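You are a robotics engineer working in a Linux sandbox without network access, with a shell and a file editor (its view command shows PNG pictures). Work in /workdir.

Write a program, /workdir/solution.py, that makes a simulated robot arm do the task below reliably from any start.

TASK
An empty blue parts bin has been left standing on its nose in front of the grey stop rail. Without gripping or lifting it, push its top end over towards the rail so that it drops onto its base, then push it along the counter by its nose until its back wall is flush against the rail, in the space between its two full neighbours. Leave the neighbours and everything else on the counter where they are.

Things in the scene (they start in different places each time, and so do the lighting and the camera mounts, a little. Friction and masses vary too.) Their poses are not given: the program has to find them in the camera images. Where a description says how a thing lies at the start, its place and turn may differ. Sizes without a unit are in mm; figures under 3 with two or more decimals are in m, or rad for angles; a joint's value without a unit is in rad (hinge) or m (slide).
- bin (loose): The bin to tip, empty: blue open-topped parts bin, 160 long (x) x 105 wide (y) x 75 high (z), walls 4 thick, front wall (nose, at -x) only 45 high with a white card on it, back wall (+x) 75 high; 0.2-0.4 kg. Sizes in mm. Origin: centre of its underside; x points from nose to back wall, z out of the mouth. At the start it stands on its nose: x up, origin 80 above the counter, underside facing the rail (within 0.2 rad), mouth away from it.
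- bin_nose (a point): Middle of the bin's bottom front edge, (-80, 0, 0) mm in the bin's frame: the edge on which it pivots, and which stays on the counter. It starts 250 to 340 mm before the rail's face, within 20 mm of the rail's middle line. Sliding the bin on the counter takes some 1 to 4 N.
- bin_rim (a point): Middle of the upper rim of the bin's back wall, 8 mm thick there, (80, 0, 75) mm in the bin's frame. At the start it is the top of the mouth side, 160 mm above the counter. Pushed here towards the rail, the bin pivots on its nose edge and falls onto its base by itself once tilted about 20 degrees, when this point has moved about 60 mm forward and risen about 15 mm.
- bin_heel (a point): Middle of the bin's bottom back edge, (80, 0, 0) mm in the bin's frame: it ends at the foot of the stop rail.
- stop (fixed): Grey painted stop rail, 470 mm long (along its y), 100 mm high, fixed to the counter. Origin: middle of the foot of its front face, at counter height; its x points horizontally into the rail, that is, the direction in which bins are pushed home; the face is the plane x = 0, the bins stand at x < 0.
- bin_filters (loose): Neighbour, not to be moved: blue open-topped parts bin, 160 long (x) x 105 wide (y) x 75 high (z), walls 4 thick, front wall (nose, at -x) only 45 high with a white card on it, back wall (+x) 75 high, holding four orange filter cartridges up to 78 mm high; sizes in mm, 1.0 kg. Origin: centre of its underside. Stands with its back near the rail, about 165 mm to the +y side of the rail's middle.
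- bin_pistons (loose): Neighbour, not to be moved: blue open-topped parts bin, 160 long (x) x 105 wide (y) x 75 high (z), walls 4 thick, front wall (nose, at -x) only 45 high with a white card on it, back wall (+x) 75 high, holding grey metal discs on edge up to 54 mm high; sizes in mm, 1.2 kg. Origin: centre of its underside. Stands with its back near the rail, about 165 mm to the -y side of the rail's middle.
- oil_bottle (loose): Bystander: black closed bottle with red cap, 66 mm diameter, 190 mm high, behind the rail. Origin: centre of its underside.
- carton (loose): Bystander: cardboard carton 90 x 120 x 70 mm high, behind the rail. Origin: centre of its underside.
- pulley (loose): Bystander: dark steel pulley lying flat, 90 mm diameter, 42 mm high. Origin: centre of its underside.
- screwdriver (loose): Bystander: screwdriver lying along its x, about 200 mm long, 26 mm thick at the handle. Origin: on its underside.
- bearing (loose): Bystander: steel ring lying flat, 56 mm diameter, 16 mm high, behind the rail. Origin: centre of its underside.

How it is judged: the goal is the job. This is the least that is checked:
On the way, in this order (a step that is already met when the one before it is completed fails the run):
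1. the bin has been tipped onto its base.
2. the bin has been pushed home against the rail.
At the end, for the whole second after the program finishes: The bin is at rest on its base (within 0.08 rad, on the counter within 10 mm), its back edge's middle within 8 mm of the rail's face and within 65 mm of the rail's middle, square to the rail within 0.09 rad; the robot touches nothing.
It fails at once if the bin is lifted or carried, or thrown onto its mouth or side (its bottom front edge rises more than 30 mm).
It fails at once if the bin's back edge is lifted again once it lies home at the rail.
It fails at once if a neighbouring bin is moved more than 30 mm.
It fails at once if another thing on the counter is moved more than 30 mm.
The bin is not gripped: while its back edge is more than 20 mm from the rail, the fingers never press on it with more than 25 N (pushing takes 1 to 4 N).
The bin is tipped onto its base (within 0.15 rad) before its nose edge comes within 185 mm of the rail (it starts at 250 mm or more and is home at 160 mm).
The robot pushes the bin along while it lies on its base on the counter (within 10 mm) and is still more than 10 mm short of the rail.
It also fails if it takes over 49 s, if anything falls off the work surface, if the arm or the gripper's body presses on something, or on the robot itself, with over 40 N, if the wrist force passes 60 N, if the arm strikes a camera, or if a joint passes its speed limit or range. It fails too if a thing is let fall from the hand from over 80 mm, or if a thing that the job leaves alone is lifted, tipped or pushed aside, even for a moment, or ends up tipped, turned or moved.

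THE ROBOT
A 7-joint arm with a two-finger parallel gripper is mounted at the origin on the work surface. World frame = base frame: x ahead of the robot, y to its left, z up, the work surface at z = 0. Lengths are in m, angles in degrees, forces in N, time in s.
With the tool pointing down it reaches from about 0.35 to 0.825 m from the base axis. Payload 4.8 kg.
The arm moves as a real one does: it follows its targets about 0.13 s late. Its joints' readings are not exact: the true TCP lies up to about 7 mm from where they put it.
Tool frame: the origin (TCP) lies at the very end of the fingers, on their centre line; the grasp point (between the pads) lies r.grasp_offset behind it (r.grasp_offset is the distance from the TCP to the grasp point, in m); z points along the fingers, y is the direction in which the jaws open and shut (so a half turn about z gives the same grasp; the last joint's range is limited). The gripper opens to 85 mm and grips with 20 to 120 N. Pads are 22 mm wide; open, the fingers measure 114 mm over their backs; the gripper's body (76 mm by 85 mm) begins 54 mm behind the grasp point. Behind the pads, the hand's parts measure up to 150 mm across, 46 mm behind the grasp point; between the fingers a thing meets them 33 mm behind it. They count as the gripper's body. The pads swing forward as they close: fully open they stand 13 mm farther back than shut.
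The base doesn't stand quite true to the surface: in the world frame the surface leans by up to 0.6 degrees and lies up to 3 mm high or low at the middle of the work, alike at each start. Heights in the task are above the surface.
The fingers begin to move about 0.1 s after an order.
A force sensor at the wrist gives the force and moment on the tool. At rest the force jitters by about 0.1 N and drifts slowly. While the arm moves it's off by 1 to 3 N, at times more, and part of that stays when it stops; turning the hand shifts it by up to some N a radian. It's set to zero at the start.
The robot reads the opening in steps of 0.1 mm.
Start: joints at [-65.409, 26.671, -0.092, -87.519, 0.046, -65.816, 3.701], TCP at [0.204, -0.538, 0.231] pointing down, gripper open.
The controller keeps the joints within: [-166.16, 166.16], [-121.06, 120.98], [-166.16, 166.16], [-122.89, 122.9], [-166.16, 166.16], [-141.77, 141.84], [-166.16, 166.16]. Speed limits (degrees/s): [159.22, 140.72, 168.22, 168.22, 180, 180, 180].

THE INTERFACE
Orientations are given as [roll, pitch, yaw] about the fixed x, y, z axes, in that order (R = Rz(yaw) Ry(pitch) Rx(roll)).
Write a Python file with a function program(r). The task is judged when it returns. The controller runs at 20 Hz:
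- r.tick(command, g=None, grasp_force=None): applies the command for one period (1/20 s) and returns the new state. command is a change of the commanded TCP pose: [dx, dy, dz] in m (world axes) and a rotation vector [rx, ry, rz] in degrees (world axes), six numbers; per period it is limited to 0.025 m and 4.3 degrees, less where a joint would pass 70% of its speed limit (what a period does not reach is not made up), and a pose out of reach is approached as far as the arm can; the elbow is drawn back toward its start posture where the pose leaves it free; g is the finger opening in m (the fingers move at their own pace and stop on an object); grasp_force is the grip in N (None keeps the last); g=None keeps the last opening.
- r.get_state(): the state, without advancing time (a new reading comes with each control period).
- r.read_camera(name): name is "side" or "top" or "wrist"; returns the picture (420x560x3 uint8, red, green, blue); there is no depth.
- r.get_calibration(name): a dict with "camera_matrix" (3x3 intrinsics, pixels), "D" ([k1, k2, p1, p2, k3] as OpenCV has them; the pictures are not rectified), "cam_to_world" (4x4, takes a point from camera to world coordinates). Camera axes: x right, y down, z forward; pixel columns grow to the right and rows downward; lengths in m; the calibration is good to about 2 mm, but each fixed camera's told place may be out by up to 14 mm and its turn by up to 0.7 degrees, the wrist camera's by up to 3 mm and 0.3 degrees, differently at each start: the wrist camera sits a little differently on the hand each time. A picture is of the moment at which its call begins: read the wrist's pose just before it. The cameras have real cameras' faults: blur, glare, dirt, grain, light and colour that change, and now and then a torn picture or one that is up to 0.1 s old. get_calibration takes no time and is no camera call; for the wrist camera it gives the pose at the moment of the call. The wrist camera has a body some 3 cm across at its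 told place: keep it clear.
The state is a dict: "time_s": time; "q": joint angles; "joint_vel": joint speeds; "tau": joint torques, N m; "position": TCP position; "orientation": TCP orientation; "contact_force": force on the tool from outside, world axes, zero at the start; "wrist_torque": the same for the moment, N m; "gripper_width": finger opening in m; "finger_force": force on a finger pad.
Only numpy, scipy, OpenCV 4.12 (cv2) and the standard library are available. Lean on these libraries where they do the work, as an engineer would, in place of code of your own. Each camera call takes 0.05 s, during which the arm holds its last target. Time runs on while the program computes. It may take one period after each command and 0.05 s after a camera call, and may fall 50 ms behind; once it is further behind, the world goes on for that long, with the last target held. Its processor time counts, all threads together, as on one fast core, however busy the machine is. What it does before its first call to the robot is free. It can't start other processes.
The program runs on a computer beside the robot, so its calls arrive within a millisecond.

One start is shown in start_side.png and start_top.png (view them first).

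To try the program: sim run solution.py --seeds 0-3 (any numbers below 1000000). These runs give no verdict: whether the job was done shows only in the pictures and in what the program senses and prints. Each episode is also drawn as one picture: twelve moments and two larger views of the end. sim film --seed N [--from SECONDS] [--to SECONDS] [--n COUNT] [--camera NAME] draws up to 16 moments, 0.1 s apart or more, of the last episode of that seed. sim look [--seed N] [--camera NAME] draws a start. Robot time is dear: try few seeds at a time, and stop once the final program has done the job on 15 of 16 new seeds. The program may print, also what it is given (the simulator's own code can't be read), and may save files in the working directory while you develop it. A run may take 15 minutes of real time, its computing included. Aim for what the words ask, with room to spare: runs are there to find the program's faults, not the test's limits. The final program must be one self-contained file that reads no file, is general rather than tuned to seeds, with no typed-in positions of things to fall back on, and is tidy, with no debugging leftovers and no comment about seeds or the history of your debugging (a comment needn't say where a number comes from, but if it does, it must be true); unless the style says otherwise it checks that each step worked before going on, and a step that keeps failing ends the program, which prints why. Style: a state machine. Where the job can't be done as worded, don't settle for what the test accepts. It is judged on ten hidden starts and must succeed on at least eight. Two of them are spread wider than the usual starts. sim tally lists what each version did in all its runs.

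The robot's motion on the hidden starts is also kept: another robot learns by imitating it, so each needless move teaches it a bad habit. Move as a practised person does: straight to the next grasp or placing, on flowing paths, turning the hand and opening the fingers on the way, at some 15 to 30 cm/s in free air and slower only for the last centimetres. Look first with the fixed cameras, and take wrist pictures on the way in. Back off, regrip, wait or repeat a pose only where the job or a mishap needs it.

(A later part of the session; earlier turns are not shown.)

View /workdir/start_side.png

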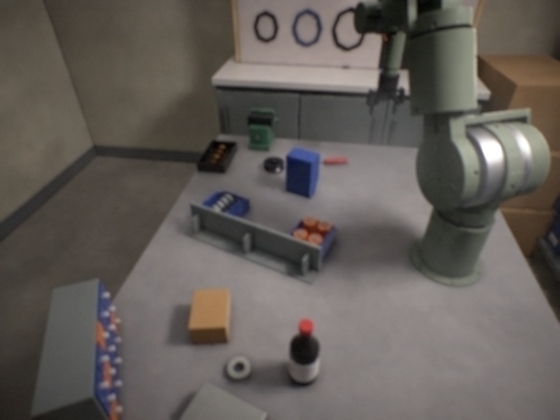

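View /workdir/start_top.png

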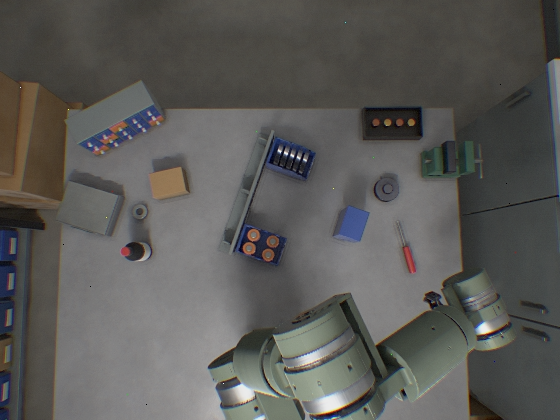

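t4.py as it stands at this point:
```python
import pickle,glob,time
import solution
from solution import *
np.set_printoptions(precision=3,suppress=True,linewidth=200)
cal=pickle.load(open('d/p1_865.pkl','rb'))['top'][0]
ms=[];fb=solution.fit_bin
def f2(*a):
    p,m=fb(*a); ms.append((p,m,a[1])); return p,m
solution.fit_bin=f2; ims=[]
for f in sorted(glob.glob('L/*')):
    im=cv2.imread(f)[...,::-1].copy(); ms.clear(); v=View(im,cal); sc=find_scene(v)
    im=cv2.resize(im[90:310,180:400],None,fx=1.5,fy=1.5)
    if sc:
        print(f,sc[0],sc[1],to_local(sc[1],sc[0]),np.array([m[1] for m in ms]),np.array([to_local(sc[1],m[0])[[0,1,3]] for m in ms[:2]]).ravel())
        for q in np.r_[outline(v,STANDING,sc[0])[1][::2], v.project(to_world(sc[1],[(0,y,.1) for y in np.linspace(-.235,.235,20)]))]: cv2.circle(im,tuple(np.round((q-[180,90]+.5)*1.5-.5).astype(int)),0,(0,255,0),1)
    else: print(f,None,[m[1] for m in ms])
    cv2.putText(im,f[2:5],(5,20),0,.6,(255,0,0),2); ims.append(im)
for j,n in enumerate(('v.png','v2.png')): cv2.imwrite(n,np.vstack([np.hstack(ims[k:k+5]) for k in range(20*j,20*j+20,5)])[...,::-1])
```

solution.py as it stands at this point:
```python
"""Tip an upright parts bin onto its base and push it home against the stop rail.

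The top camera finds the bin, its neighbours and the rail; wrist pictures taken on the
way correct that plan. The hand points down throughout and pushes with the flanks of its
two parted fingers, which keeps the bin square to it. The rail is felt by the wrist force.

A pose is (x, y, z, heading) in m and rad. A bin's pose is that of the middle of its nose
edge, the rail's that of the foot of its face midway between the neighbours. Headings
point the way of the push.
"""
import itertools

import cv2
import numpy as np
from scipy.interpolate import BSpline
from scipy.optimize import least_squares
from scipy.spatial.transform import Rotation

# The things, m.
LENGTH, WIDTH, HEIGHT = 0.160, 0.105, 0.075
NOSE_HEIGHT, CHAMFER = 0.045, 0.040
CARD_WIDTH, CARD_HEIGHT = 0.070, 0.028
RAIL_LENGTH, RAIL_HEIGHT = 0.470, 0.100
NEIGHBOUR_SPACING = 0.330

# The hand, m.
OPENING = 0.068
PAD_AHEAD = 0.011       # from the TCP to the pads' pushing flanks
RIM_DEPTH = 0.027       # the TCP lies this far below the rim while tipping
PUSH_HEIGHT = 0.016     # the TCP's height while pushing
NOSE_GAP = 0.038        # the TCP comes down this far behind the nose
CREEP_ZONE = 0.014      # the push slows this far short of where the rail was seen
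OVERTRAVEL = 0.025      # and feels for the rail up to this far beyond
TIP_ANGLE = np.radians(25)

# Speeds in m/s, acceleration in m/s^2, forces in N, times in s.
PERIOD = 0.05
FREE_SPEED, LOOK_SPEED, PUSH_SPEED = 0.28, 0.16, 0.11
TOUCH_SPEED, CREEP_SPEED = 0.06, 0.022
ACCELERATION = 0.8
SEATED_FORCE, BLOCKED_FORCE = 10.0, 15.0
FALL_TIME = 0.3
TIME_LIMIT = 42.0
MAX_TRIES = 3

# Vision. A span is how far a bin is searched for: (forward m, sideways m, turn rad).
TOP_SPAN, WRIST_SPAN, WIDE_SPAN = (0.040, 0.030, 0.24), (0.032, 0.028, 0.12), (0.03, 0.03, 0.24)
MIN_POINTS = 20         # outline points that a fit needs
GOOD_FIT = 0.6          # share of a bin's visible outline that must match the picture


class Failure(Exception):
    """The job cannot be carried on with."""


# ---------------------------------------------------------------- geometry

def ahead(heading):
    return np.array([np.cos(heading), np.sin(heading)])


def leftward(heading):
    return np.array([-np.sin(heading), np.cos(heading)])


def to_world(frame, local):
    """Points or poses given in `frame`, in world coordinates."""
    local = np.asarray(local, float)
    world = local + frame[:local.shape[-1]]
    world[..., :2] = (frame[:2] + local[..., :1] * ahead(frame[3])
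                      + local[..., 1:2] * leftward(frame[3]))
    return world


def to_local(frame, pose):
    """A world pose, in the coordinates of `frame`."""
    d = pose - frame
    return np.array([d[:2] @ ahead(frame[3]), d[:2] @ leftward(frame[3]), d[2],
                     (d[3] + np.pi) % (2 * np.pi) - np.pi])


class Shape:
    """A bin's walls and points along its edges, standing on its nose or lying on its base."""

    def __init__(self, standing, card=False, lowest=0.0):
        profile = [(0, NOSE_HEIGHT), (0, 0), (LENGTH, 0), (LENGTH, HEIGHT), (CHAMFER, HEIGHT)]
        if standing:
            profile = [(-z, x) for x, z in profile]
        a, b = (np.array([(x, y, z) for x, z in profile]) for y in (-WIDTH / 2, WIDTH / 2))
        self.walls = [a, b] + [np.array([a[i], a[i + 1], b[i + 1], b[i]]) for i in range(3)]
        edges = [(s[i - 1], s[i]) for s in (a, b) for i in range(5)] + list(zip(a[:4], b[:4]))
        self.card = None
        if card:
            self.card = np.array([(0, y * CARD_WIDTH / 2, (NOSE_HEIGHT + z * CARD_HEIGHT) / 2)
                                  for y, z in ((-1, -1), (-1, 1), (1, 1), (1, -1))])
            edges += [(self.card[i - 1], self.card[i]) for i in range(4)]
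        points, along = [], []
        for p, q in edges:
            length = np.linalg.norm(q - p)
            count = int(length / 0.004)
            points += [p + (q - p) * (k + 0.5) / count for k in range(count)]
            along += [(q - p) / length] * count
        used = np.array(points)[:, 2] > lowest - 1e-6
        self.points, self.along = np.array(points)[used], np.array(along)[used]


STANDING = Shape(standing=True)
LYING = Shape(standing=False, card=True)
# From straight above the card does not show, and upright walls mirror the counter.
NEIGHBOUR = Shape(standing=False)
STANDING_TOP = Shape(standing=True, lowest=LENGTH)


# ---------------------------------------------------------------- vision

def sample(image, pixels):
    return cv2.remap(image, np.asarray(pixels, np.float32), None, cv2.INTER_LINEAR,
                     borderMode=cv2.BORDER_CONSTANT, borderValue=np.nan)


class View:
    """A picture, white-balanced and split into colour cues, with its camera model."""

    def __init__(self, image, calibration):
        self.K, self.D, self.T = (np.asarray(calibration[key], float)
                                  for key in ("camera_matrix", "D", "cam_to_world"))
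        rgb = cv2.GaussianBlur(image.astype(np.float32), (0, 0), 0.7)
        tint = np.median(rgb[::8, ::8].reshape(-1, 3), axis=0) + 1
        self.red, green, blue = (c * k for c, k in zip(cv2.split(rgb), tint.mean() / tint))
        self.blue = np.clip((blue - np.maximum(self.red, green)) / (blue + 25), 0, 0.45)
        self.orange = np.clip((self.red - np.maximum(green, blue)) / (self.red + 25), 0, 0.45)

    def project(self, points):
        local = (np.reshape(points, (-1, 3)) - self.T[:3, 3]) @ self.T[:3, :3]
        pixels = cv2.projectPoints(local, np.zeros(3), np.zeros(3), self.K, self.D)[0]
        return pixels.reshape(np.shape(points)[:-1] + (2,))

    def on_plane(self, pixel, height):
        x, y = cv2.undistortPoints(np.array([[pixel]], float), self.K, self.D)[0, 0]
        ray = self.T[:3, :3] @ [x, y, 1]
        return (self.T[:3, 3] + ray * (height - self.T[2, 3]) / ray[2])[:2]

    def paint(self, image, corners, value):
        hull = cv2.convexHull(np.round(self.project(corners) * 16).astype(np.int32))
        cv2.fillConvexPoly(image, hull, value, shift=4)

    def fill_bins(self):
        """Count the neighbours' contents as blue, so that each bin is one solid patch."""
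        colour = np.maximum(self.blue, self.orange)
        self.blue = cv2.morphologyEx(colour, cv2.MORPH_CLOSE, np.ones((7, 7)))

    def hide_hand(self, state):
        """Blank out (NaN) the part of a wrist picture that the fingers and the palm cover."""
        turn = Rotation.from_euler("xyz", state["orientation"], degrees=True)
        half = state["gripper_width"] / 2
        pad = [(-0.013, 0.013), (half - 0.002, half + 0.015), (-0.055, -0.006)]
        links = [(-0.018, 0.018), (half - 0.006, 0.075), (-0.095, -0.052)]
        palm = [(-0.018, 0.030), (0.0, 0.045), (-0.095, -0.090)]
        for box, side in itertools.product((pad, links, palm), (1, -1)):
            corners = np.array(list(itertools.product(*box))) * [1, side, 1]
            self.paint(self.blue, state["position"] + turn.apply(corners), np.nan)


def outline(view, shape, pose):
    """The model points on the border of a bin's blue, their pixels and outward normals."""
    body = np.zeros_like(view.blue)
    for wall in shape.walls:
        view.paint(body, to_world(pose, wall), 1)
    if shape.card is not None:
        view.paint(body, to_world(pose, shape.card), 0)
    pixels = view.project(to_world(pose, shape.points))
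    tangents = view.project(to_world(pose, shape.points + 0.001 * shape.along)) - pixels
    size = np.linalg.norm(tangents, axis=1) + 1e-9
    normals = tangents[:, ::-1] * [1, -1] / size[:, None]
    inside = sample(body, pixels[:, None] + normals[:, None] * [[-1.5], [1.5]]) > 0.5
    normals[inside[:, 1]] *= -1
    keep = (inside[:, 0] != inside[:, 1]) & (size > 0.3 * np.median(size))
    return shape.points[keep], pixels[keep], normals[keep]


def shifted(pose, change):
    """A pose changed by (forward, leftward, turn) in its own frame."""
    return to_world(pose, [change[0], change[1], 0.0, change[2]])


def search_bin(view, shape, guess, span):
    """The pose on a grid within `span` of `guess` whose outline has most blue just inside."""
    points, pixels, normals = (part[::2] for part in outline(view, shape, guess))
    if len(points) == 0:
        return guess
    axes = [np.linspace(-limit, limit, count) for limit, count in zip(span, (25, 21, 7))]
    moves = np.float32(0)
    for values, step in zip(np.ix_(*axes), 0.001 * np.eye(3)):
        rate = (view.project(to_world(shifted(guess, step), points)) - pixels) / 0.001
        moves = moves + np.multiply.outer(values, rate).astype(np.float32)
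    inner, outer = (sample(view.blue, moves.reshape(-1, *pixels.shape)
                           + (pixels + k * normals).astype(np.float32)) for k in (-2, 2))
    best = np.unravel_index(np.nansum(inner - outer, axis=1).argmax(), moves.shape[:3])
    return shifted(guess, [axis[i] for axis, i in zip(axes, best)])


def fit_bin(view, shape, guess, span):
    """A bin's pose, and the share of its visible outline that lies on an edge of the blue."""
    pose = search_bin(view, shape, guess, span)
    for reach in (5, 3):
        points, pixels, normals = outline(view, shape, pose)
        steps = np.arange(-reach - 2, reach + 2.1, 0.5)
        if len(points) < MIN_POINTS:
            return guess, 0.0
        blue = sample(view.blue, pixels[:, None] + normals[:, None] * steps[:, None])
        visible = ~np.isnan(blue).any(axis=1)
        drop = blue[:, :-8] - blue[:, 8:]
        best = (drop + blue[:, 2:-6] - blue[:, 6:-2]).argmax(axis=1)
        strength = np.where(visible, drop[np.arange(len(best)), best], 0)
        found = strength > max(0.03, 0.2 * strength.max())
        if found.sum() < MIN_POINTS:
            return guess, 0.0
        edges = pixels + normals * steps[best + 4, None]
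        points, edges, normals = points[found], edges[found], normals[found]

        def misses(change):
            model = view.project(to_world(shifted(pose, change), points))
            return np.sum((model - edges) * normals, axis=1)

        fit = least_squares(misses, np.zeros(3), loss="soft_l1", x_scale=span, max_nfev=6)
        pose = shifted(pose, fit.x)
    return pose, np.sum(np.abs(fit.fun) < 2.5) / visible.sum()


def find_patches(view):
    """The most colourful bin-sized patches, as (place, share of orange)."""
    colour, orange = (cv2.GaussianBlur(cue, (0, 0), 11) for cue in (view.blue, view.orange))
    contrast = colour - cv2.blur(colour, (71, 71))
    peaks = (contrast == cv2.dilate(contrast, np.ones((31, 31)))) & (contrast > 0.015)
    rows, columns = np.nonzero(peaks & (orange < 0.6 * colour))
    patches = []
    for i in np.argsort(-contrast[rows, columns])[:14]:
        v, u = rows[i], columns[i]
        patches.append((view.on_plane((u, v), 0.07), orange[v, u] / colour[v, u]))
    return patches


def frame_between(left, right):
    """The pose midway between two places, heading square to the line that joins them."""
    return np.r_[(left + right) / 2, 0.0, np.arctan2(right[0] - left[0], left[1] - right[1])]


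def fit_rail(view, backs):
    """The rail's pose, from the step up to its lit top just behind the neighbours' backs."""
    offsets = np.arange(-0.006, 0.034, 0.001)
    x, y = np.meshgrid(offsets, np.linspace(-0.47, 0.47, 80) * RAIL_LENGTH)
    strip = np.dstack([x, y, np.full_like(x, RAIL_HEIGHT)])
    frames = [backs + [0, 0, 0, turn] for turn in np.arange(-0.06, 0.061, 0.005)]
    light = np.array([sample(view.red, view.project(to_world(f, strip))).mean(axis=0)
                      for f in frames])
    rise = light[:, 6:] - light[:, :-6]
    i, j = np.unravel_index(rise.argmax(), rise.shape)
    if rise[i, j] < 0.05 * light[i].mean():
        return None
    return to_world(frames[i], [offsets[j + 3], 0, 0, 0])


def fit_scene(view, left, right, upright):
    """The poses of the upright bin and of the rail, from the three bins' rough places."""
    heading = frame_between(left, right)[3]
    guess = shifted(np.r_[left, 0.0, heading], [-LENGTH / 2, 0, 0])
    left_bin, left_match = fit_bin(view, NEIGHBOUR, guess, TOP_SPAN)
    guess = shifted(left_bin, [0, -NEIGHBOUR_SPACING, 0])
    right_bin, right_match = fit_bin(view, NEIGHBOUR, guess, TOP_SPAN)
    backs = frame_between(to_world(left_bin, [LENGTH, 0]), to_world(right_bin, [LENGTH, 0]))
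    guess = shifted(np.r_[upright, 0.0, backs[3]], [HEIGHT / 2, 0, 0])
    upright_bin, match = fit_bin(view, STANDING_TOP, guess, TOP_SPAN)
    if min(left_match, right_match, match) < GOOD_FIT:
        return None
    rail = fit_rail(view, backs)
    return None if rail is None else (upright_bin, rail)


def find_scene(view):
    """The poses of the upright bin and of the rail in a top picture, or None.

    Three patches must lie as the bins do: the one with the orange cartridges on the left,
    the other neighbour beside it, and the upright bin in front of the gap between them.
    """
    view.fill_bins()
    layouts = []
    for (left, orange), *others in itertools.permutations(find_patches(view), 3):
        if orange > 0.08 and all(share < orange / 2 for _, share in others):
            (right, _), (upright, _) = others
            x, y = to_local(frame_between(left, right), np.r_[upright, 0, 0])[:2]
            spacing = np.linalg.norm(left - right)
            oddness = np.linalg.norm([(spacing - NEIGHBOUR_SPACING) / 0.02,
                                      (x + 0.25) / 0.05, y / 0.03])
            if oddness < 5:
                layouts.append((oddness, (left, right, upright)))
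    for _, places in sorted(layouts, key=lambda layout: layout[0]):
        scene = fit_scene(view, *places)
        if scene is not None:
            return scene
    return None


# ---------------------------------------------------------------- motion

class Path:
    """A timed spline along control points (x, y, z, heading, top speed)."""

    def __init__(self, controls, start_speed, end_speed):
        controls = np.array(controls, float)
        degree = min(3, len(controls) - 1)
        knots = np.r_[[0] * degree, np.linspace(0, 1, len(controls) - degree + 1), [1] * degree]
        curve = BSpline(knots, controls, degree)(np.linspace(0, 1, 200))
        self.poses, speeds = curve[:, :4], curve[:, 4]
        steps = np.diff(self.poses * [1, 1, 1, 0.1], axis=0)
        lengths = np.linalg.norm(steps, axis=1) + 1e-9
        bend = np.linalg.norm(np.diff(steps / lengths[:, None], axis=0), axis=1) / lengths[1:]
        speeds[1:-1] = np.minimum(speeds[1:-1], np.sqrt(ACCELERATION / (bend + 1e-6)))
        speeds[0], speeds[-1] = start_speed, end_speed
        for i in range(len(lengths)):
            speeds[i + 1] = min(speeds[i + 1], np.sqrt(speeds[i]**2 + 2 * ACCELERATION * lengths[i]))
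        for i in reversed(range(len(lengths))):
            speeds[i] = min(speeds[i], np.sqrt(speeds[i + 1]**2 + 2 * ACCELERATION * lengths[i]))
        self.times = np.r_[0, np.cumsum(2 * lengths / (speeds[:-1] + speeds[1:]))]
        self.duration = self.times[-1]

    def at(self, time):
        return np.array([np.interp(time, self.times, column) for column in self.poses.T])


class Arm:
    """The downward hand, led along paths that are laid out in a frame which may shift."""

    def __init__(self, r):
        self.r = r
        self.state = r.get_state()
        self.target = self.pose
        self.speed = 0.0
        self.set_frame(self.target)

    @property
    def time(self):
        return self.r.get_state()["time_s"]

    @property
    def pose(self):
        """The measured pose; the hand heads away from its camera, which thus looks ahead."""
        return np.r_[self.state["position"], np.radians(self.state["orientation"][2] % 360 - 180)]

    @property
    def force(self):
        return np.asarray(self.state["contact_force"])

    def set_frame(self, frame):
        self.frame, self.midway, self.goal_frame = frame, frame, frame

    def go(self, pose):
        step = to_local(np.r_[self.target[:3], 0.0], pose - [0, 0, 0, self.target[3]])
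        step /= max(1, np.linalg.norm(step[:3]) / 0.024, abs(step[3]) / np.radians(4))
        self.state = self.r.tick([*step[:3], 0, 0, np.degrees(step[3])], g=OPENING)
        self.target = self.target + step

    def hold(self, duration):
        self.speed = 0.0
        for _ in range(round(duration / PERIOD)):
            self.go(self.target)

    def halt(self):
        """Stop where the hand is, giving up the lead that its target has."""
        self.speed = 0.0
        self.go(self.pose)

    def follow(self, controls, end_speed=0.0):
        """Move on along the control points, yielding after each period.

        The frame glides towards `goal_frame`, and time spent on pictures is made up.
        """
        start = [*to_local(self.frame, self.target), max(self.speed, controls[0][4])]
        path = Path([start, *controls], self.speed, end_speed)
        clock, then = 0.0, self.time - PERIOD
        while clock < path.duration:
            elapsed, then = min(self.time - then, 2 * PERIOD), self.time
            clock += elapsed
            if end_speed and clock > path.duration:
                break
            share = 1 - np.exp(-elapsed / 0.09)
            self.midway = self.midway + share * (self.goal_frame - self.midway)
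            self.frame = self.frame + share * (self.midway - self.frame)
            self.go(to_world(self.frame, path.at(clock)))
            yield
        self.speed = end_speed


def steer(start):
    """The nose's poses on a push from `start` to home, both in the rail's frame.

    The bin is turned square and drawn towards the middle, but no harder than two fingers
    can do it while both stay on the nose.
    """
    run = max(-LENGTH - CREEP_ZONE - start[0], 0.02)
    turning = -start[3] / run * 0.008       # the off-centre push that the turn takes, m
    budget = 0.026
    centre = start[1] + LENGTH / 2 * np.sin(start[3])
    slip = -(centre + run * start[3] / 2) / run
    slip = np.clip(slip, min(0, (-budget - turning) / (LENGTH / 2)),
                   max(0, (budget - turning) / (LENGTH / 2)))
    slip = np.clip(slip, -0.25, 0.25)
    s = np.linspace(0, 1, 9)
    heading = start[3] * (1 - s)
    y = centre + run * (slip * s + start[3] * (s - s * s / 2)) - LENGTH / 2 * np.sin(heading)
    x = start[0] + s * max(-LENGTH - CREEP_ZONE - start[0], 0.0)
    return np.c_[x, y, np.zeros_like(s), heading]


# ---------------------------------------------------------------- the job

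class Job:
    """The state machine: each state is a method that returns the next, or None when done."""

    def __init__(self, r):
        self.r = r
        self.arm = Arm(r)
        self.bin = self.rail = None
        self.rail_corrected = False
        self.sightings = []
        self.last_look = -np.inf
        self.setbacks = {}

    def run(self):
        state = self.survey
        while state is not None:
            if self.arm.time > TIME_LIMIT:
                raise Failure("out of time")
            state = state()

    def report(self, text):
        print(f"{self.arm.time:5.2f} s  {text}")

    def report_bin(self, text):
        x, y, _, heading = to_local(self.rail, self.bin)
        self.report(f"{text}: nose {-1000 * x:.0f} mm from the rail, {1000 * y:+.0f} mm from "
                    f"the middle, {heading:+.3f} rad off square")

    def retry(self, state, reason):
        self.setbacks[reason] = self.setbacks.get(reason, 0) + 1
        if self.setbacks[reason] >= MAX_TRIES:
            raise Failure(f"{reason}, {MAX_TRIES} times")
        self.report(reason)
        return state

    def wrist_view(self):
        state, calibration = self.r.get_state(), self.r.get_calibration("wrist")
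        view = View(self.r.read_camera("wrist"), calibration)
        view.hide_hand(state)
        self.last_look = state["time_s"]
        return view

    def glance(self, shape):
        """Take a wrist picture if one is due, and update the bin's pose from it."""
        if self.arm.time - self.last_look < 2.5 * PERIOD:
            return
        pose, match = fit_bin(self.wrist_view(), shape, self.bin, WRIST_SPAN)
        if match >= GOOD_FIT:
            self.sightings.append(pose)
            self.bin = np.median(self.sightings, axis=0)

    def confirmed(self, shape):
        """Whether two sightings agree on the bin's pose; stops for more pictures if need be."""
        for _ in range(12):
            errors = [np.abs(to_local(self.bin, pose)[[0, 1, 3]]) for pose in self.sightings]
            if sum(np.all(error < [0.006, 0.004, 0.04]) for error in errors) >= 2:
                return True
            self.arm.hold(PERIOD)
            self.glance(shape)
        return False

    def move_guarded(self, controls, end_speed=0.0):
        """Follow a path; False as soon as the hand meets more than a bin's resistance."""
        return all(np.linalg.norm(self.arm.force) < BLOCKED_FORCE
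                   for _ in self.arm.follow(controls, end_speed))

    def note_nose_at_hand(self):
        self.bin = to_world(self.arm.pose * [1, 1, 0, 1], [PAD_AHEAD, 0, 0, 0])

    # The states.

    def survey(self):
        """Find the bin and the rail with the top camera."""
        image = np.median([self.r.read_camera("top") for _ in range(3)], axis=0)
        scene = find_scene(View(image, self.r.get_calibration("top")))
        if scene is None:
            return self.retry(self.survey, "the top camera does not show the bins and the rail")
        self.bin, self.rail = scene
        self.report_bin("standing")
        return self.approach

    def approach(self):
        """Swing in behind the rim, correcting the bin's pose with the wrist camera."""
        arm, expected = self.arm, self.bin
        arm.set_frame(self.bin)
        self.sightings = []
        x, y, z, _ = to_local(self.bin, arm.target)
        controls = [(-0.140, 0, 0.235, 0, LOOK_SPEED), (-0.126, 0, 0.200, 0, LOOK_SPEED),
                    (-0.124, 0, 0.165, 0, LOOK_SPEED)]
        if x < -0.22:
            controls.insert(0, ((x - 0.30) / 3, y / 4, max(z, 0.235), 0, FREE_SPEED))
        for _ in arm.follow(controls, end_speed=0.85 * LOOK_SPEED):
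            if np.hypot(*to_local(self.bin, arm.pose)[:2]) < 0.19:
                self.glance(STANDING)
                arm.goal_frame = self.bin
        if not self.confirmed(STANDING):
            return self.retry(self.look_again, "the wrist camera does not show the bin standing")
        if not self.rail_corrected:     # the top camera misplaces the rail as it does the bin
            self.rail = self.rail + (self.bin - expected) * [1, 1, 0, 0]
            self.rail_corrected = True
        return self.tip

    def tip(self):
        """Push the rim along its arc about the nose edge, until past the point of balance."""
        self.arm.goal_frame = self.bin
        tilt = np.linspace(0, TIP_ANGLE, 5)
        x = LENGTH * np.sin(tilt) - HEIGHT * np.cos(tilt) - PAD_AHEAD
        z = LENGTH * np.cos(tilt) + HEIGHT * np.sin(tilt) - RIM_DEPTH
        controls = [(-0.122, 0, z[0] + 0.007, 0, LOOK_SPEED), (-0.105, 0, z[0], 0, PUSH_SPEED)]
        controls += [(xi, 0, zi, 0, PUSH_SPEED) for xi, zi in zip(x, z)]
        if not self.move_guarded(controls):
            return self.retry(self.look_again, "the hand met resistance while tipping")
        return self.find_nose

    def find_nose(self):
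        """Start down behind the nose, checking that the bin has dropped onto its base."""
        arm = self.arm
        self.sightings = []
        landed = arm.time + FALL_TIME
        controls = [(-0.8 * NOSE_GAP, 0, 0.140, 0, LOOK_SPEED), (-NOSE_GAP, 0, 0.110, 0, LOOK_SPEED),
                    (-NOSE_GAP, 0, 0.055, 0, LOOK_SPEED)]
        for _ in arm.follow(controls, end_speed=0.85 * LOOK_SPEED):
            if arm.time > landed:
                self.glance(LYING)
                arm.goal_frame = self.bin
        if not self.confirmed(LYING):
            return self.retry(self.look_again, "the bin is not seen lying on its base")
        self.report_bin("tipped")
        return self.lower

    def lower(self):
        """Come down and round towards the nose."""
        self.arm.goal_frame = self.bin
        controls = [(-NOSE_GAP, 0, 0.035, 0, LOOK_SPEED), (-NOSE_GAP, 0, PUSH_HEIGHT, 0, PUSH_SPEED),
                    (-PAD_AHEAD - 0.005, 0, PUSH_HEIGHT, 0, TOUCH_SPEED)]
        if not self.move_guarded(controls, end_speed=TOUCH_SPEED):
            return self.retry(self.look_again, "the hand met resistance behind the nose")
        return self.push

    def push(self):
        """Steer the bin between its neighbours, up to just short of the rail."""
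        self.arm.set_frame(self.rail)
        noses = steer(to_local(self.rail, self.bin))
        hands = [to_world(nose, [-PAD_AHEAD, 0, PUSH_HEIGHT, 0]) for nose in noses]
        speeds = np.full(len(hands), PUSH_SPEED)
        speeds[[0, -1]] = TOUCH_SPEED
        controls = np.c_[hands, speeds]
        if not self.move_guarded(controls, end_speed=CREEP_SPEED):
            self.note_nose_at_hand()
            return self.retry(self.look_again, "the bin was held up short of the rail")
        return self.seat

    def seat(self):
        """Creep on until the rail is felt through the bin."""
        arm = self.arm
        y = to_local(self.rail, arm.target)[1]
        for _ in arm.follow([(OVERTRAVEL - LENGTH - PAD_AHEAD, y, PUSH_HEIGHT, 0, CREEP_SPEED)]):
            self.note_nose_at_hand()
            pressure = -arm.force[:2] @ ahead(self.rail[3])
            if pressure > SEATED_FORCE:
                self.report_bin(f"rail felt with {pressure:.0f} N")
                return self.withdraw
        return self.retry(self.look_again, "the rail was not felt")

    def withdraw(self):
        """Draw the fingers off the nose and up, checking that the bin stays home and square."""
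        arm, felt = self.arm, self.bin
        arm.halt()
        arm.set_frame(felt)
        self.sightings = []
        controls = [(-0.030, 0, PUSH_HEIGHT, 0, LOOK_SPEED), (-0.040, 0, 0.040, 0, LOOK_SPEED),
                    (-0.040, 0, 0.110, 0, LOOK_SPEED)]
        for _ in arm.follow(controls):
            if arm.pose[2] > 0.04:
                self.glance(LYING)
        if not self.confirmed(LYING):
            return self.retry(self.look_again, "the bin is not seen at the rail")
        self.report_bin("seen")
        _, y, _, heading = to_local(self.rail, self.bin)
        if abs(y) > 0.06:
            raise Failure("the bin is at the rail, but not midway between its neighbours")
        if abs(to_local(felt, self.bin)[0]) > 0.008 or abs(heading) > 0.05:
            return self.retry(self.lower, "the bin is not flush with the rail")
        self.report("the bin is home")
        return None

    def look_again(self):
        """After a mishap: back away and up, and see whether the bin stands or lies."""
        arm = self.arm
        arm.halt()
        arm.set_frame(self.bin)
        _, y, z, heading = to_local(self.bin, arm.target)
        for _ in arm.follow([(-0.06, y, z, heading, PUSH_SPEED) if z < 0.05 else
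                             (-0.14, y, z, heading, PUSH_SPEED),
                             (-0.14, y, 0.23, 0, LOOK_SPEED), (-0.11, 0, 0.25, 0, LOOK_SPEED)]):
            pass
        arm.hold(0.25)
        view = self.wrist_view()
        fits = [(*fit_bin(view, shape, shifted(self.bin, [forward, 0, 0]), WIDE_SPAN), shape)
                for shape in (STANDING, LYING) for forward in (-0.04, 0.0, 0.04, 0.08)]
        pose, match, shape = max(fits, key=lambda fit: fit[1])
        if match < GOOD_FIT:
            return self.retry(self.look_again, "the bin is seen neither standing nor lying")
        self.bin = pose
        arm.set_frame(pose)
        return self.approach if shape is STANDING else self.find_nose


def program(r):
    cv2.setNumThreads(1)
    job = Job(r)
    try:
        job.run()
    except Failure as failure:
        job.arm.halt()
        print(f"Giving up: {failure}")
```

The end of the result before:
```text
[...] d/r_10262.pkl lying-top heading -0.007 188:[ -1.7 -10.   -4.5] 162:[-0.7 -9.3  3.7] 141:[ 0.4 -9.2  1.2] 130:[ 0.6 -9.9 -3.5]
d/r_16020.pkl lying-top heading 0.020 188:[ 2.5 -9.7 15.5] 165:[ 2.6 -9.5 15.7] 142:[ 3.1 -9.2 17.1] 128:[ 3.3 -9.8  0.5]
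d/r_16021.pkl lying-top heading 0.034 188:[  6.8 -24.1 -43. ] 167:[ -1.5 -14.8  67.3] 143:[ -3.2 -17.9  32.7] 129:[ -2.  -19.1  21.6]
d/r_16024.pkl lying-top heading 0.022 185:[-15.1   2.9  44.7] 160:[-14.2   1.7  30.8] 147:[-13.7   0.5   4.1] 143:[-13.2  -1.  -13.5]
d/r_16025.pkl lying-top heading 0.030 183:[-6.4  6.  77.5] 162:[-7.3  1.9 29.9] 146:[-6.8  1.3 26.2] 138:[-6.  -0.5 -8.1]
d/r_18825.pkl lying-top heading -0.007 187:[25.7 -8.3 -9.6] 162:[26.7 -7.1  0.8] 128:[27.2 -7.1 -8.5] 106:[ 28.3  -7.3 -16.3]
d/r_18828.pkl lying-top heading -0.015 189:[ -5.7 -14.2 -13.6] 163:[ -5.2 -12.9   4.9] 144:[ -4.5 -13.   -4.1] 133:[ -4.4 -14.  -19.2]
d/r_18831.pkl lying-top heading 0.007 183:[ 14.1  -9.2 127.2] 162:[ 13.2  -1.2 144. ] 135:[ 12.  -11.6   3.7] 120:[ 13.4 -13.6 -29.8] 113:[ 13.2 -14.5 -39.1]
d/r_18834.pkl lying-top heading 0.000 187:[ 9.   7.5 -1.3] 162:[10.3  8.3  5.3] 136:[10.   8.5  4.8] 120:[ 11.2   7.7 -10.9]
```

```bash
cd /workdir; python3 - <<'E'
s=open('solution.py').read()
def rep(a,b):
    global s
    assert a in s,a
    s=s.replace(a,b)
def between(a,b,new):
    global s
    s=s[:s.index(a)]+new+s[s.index(b):]
between("TOP_SPAN, WRIST_SPAN","MIN_POINTS =",'''TOP_SPAN = (0.040, 0.030, 0.24)
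STANDING_SPAN = (0.042, 0.038, 0.0)     # half hidden by the fingers, it shows its turn badly
LYING_SPAN = (0.032, 0.028, 0.12)
MISHAP_SPAN = (0.030, 0.030, 0.24)
AGREEMENT = (0.005, 0.004, 0.04)        # two sightings this close confirm each other
''')
rep("WIDE_SPAN","MISHAP_SPAN")
rep("axes = [np.linspace(-limit, limit, count) for limit, count in zip(span, (25, 21, 7))]","axes = [np.unique(np.linspace(-limit, limit, n)) for limit, n in zip(span, (27, 23, 7))]")
rep("shifted(pose, change), points))","shifted(pose, change * span), points))")
rep('''loss="soft_l1", x_scale=span, max_nfev=6)
        pose = shifted(pose, fit.x)''','''loss="soft_l1", max_nfev=6)
        pose = shifted(pose, fit.x * span)''')
between("    def glance(self","    def move_guarded",'''    def start_looking(self):
        self.sightings, self.sighted = [], False

    def glance(self, shape, span):
        """Take a wrist picture if one is due; sightings that agree give the bin's pose."""
        if self.arm.time - self.last_look < 2.5 * PERIOD:
            return
        pose, match = fit_bin(self.wrist_view(), shape, self.bin, span)
        if match < GOOD_FIT:
            return
        self.sightings.append(pose)
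        groups = [[b for b in self.sightings if np.all(np.abs(to_local(a, b)[[0, 1, 3]]) < AGREEMENT)]
                  for a in reversed(self.sightings)]
        group = max(groups, key=len)
        if len(group) >= 2:
            self.bin, self.sighted = np.median(group, axis=0), True

    def confirmed(self, shape, span):
        """Whether the bin has been sighted; stops for more pictures if need be."""
        deadline = self.arm.time + 1.0
        while not self.sighted and self.arm.time < deadline:
            self.arm.hold(PERIOD)
            self.glance(shape, span)
        return self.sighted

''')
rep("        self.sightings = []\n        self.last_look","        self.sightings, self.sighted = [], False\n        self.last_look")
rep("        self.sightings = []\n","        self.start_looking()\n")
rep("glance(STANDING)","glance(STANDING, STANDING_SPAN)");rep("confirmed(STANDING)","confirmed(STANDING, STANDING_SPAN)")
rep("glance(LYING)","glance(LYING, LYING_SPAN)");rep("confirmed(LYING)","confirmed(LYING, LYING_SPAN)")
rep("0.06, 0.022","0.06, 0.019"); rep("CREEP_ZONE = 0.014","CREEP_ZONE = 0.013")
rep("[:2]) < 0.19:","[:2]) < 0.185:")
open('solution.py','w').write(s)
E
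cat > t6.py <<'E'
import pickle,glob,sys
from solution import *
np.set_printoptions(precision=1,suppress=True,linewidth=220)
for f in sorted(glob.glob('d/r_*')):
    if '5694' in f: continue
    L=pickle.load(open(f,'rb')); top=L['fits'][2][3]; out=[]; cross=[]
    for x in L['fits'][3:]:
        n,st,c,im=L['pics'][x[0]]; v=View(im,c); v.hide_hand(st)
        if x[1]:
            p,m=fit_bin(v,STANDING,top,STANDING_SPAN); out.append('%s %.2f'%(to_local(top,p)[[0,1,3]]*1000,m))
            cross.append('S>L%.2f'%fit_bin(v,LYING,shifted(x[3],[-.045,0,0]),LYING_SPAN)[1])
        else: cross.append('%.2f'%fit_bin(v,LYING,x[2],LYING_SPAN)[1])
    print(f,*out,'|',*cross)
E
python3 t6.py; python3 t4.py | grep -c None
```

```text
d/r_10258.pkl [13.  -1.5  0. ] 0.92 [13.9 -1.2  0. ] 0.95 [14.8 -0.2  0. ] 0.94 [15.8 -0.5  0. ] 0.84 | S>L0.42 S>L0.37 S>L0.28 S>L0.27 1.00 1.00 0.97 1.00 0.99 0.99
d/r_10259.pkl [-0.5  4.   0. ] 0.91 [0.5 5.2 0. ] 0.94 [0.5 4.6 0. ] 0.82 [1.3 4.6 0. ] 0.80 | S>L0.44 S>L0.36 S>L0.28 S>L0.27 0.85 0.84 1.00 0.98 0.93 0.95
d/r_10260.pkl [ -1.9 -18.7   0. ] 0.94 [ -1.2 -18.6   0. ] 0.97 [ -1.  -18.7   0. ] 0.89 [ -1.  -19.1   0. ] 0.82 | S>L0.61 S>L0.49 S>L0.37 S>L0.30 0.91 0.99 0.99 1.00 0.99 0.99
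d/r_10262.pkl [-1.6 -9.7  0. ] 0.94 [-0.5 -9.3  0. ] 0.92 [ 0.4 -9.3  0. ] 0.89 [ 0.9 -9.5  0. ] 0.81 | S>L0.36 S>L0.38 S>L0.29 S>L0.32 0.99 0.99 0.96 0.98 0.93 0.94
d/r_16020.pkl [  2.5 -10.8   0. ] 0.98 [  2.6 -10.5   0. ] 0.96 [  3.2 -10.2   0. ] 0.94 [ 3.4 -9.8  0. ] 0.86 | S>L0.71 S>L0.42 S>L0.25 S>L0.28 0.97 0.99 0.94 1.00 0.99 0.95
d/r_16021.pkl [  7.  -23.3   0. ] 0.75 [ -1.7 -18.6   0. ] 0.86 [ -3.2 -19.7   0. ] 0.83 [ -2.1 -20.2   0. ] 0.87 | S>L0.80 S>L0.77 S>L0.50 S>L0.32 0.98 0.97 1.00 1.00 1.00 0.99
d/r_16024.pkl [-15.5  -0.2   0. ] 0.95 [-14.2   0.    0. ] 0.91 [-13.7   0.3   0. ] 0.90 [-13.3  -0.3   0. ] 0.79 | S>L0.48 S>L0.35 S>L0.22 S>L0.28 1.00 0.99 1.00 1.00 1.00 1.00
d/r_16025.pkl [-7.8  0.4  0. ] 0.96 [-7.7 -0.   0. ] 0.93 [-7.1 -0.2  0. ] 0.86 [-5.9 -0.1  0. ] 0.83 | S>L0.76 S>L0.50 S>L0.30 S>L0.26 1.00 1.00 1.00 1.00 1.00 1.00
d/r_18825.pkl [26.1 -7.6  0. ] 0.91 [26.4 -7.3  0. ] 0.94 [27.1 -6.6  0. ] 0.90 [28.3 -6.7  0. ] 0.78 | S>L0.40 S>L0.39 S>L0.35 S>L0.28 0.94 0.99 0.97 0.98 0.94 0.96
d/r_18828.pkl [ -5.7 -13.5   0. ] 0.95 [ -5.4 -13.2   0. ] 0.97 [ -4.6 -12.9   0. ] 0.87 [ -4.4 -13.1   0. ] 0.79 | S>L0.41 S>L0.39 S>L0.29 S>L0.27 1.00 1.00 1.00 1.00 1.00 1.00
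d/r_18831.pkl [ 11.  -10.5   0. ] 0.91 [ 11.9 -11.3   0. ] 0.92 [ 12.  -11.8   0. ] 0.86 [ 13.4 -12.2   0. ] 0.79 [ 13.1 -12.6   0. ] 0.76 | S>L0.71 S>L0.65 S>L0.37 S>L0.21 S>L0.26 1.00 1.00 1.00 1.00 0.98 0.99
d/r_18834.pkl [8.7 7.6 0. ] 0.93 [10.  8.  0.] 0.93 [10.   8.2  0. ] 0.88 [11.2  8.3  0. ] 0.83 | S>L0.39 S>L0.31 S>L0.28 S>L0.28 0.99 1.00 1.00 1.00 1.00 1.00
0
```

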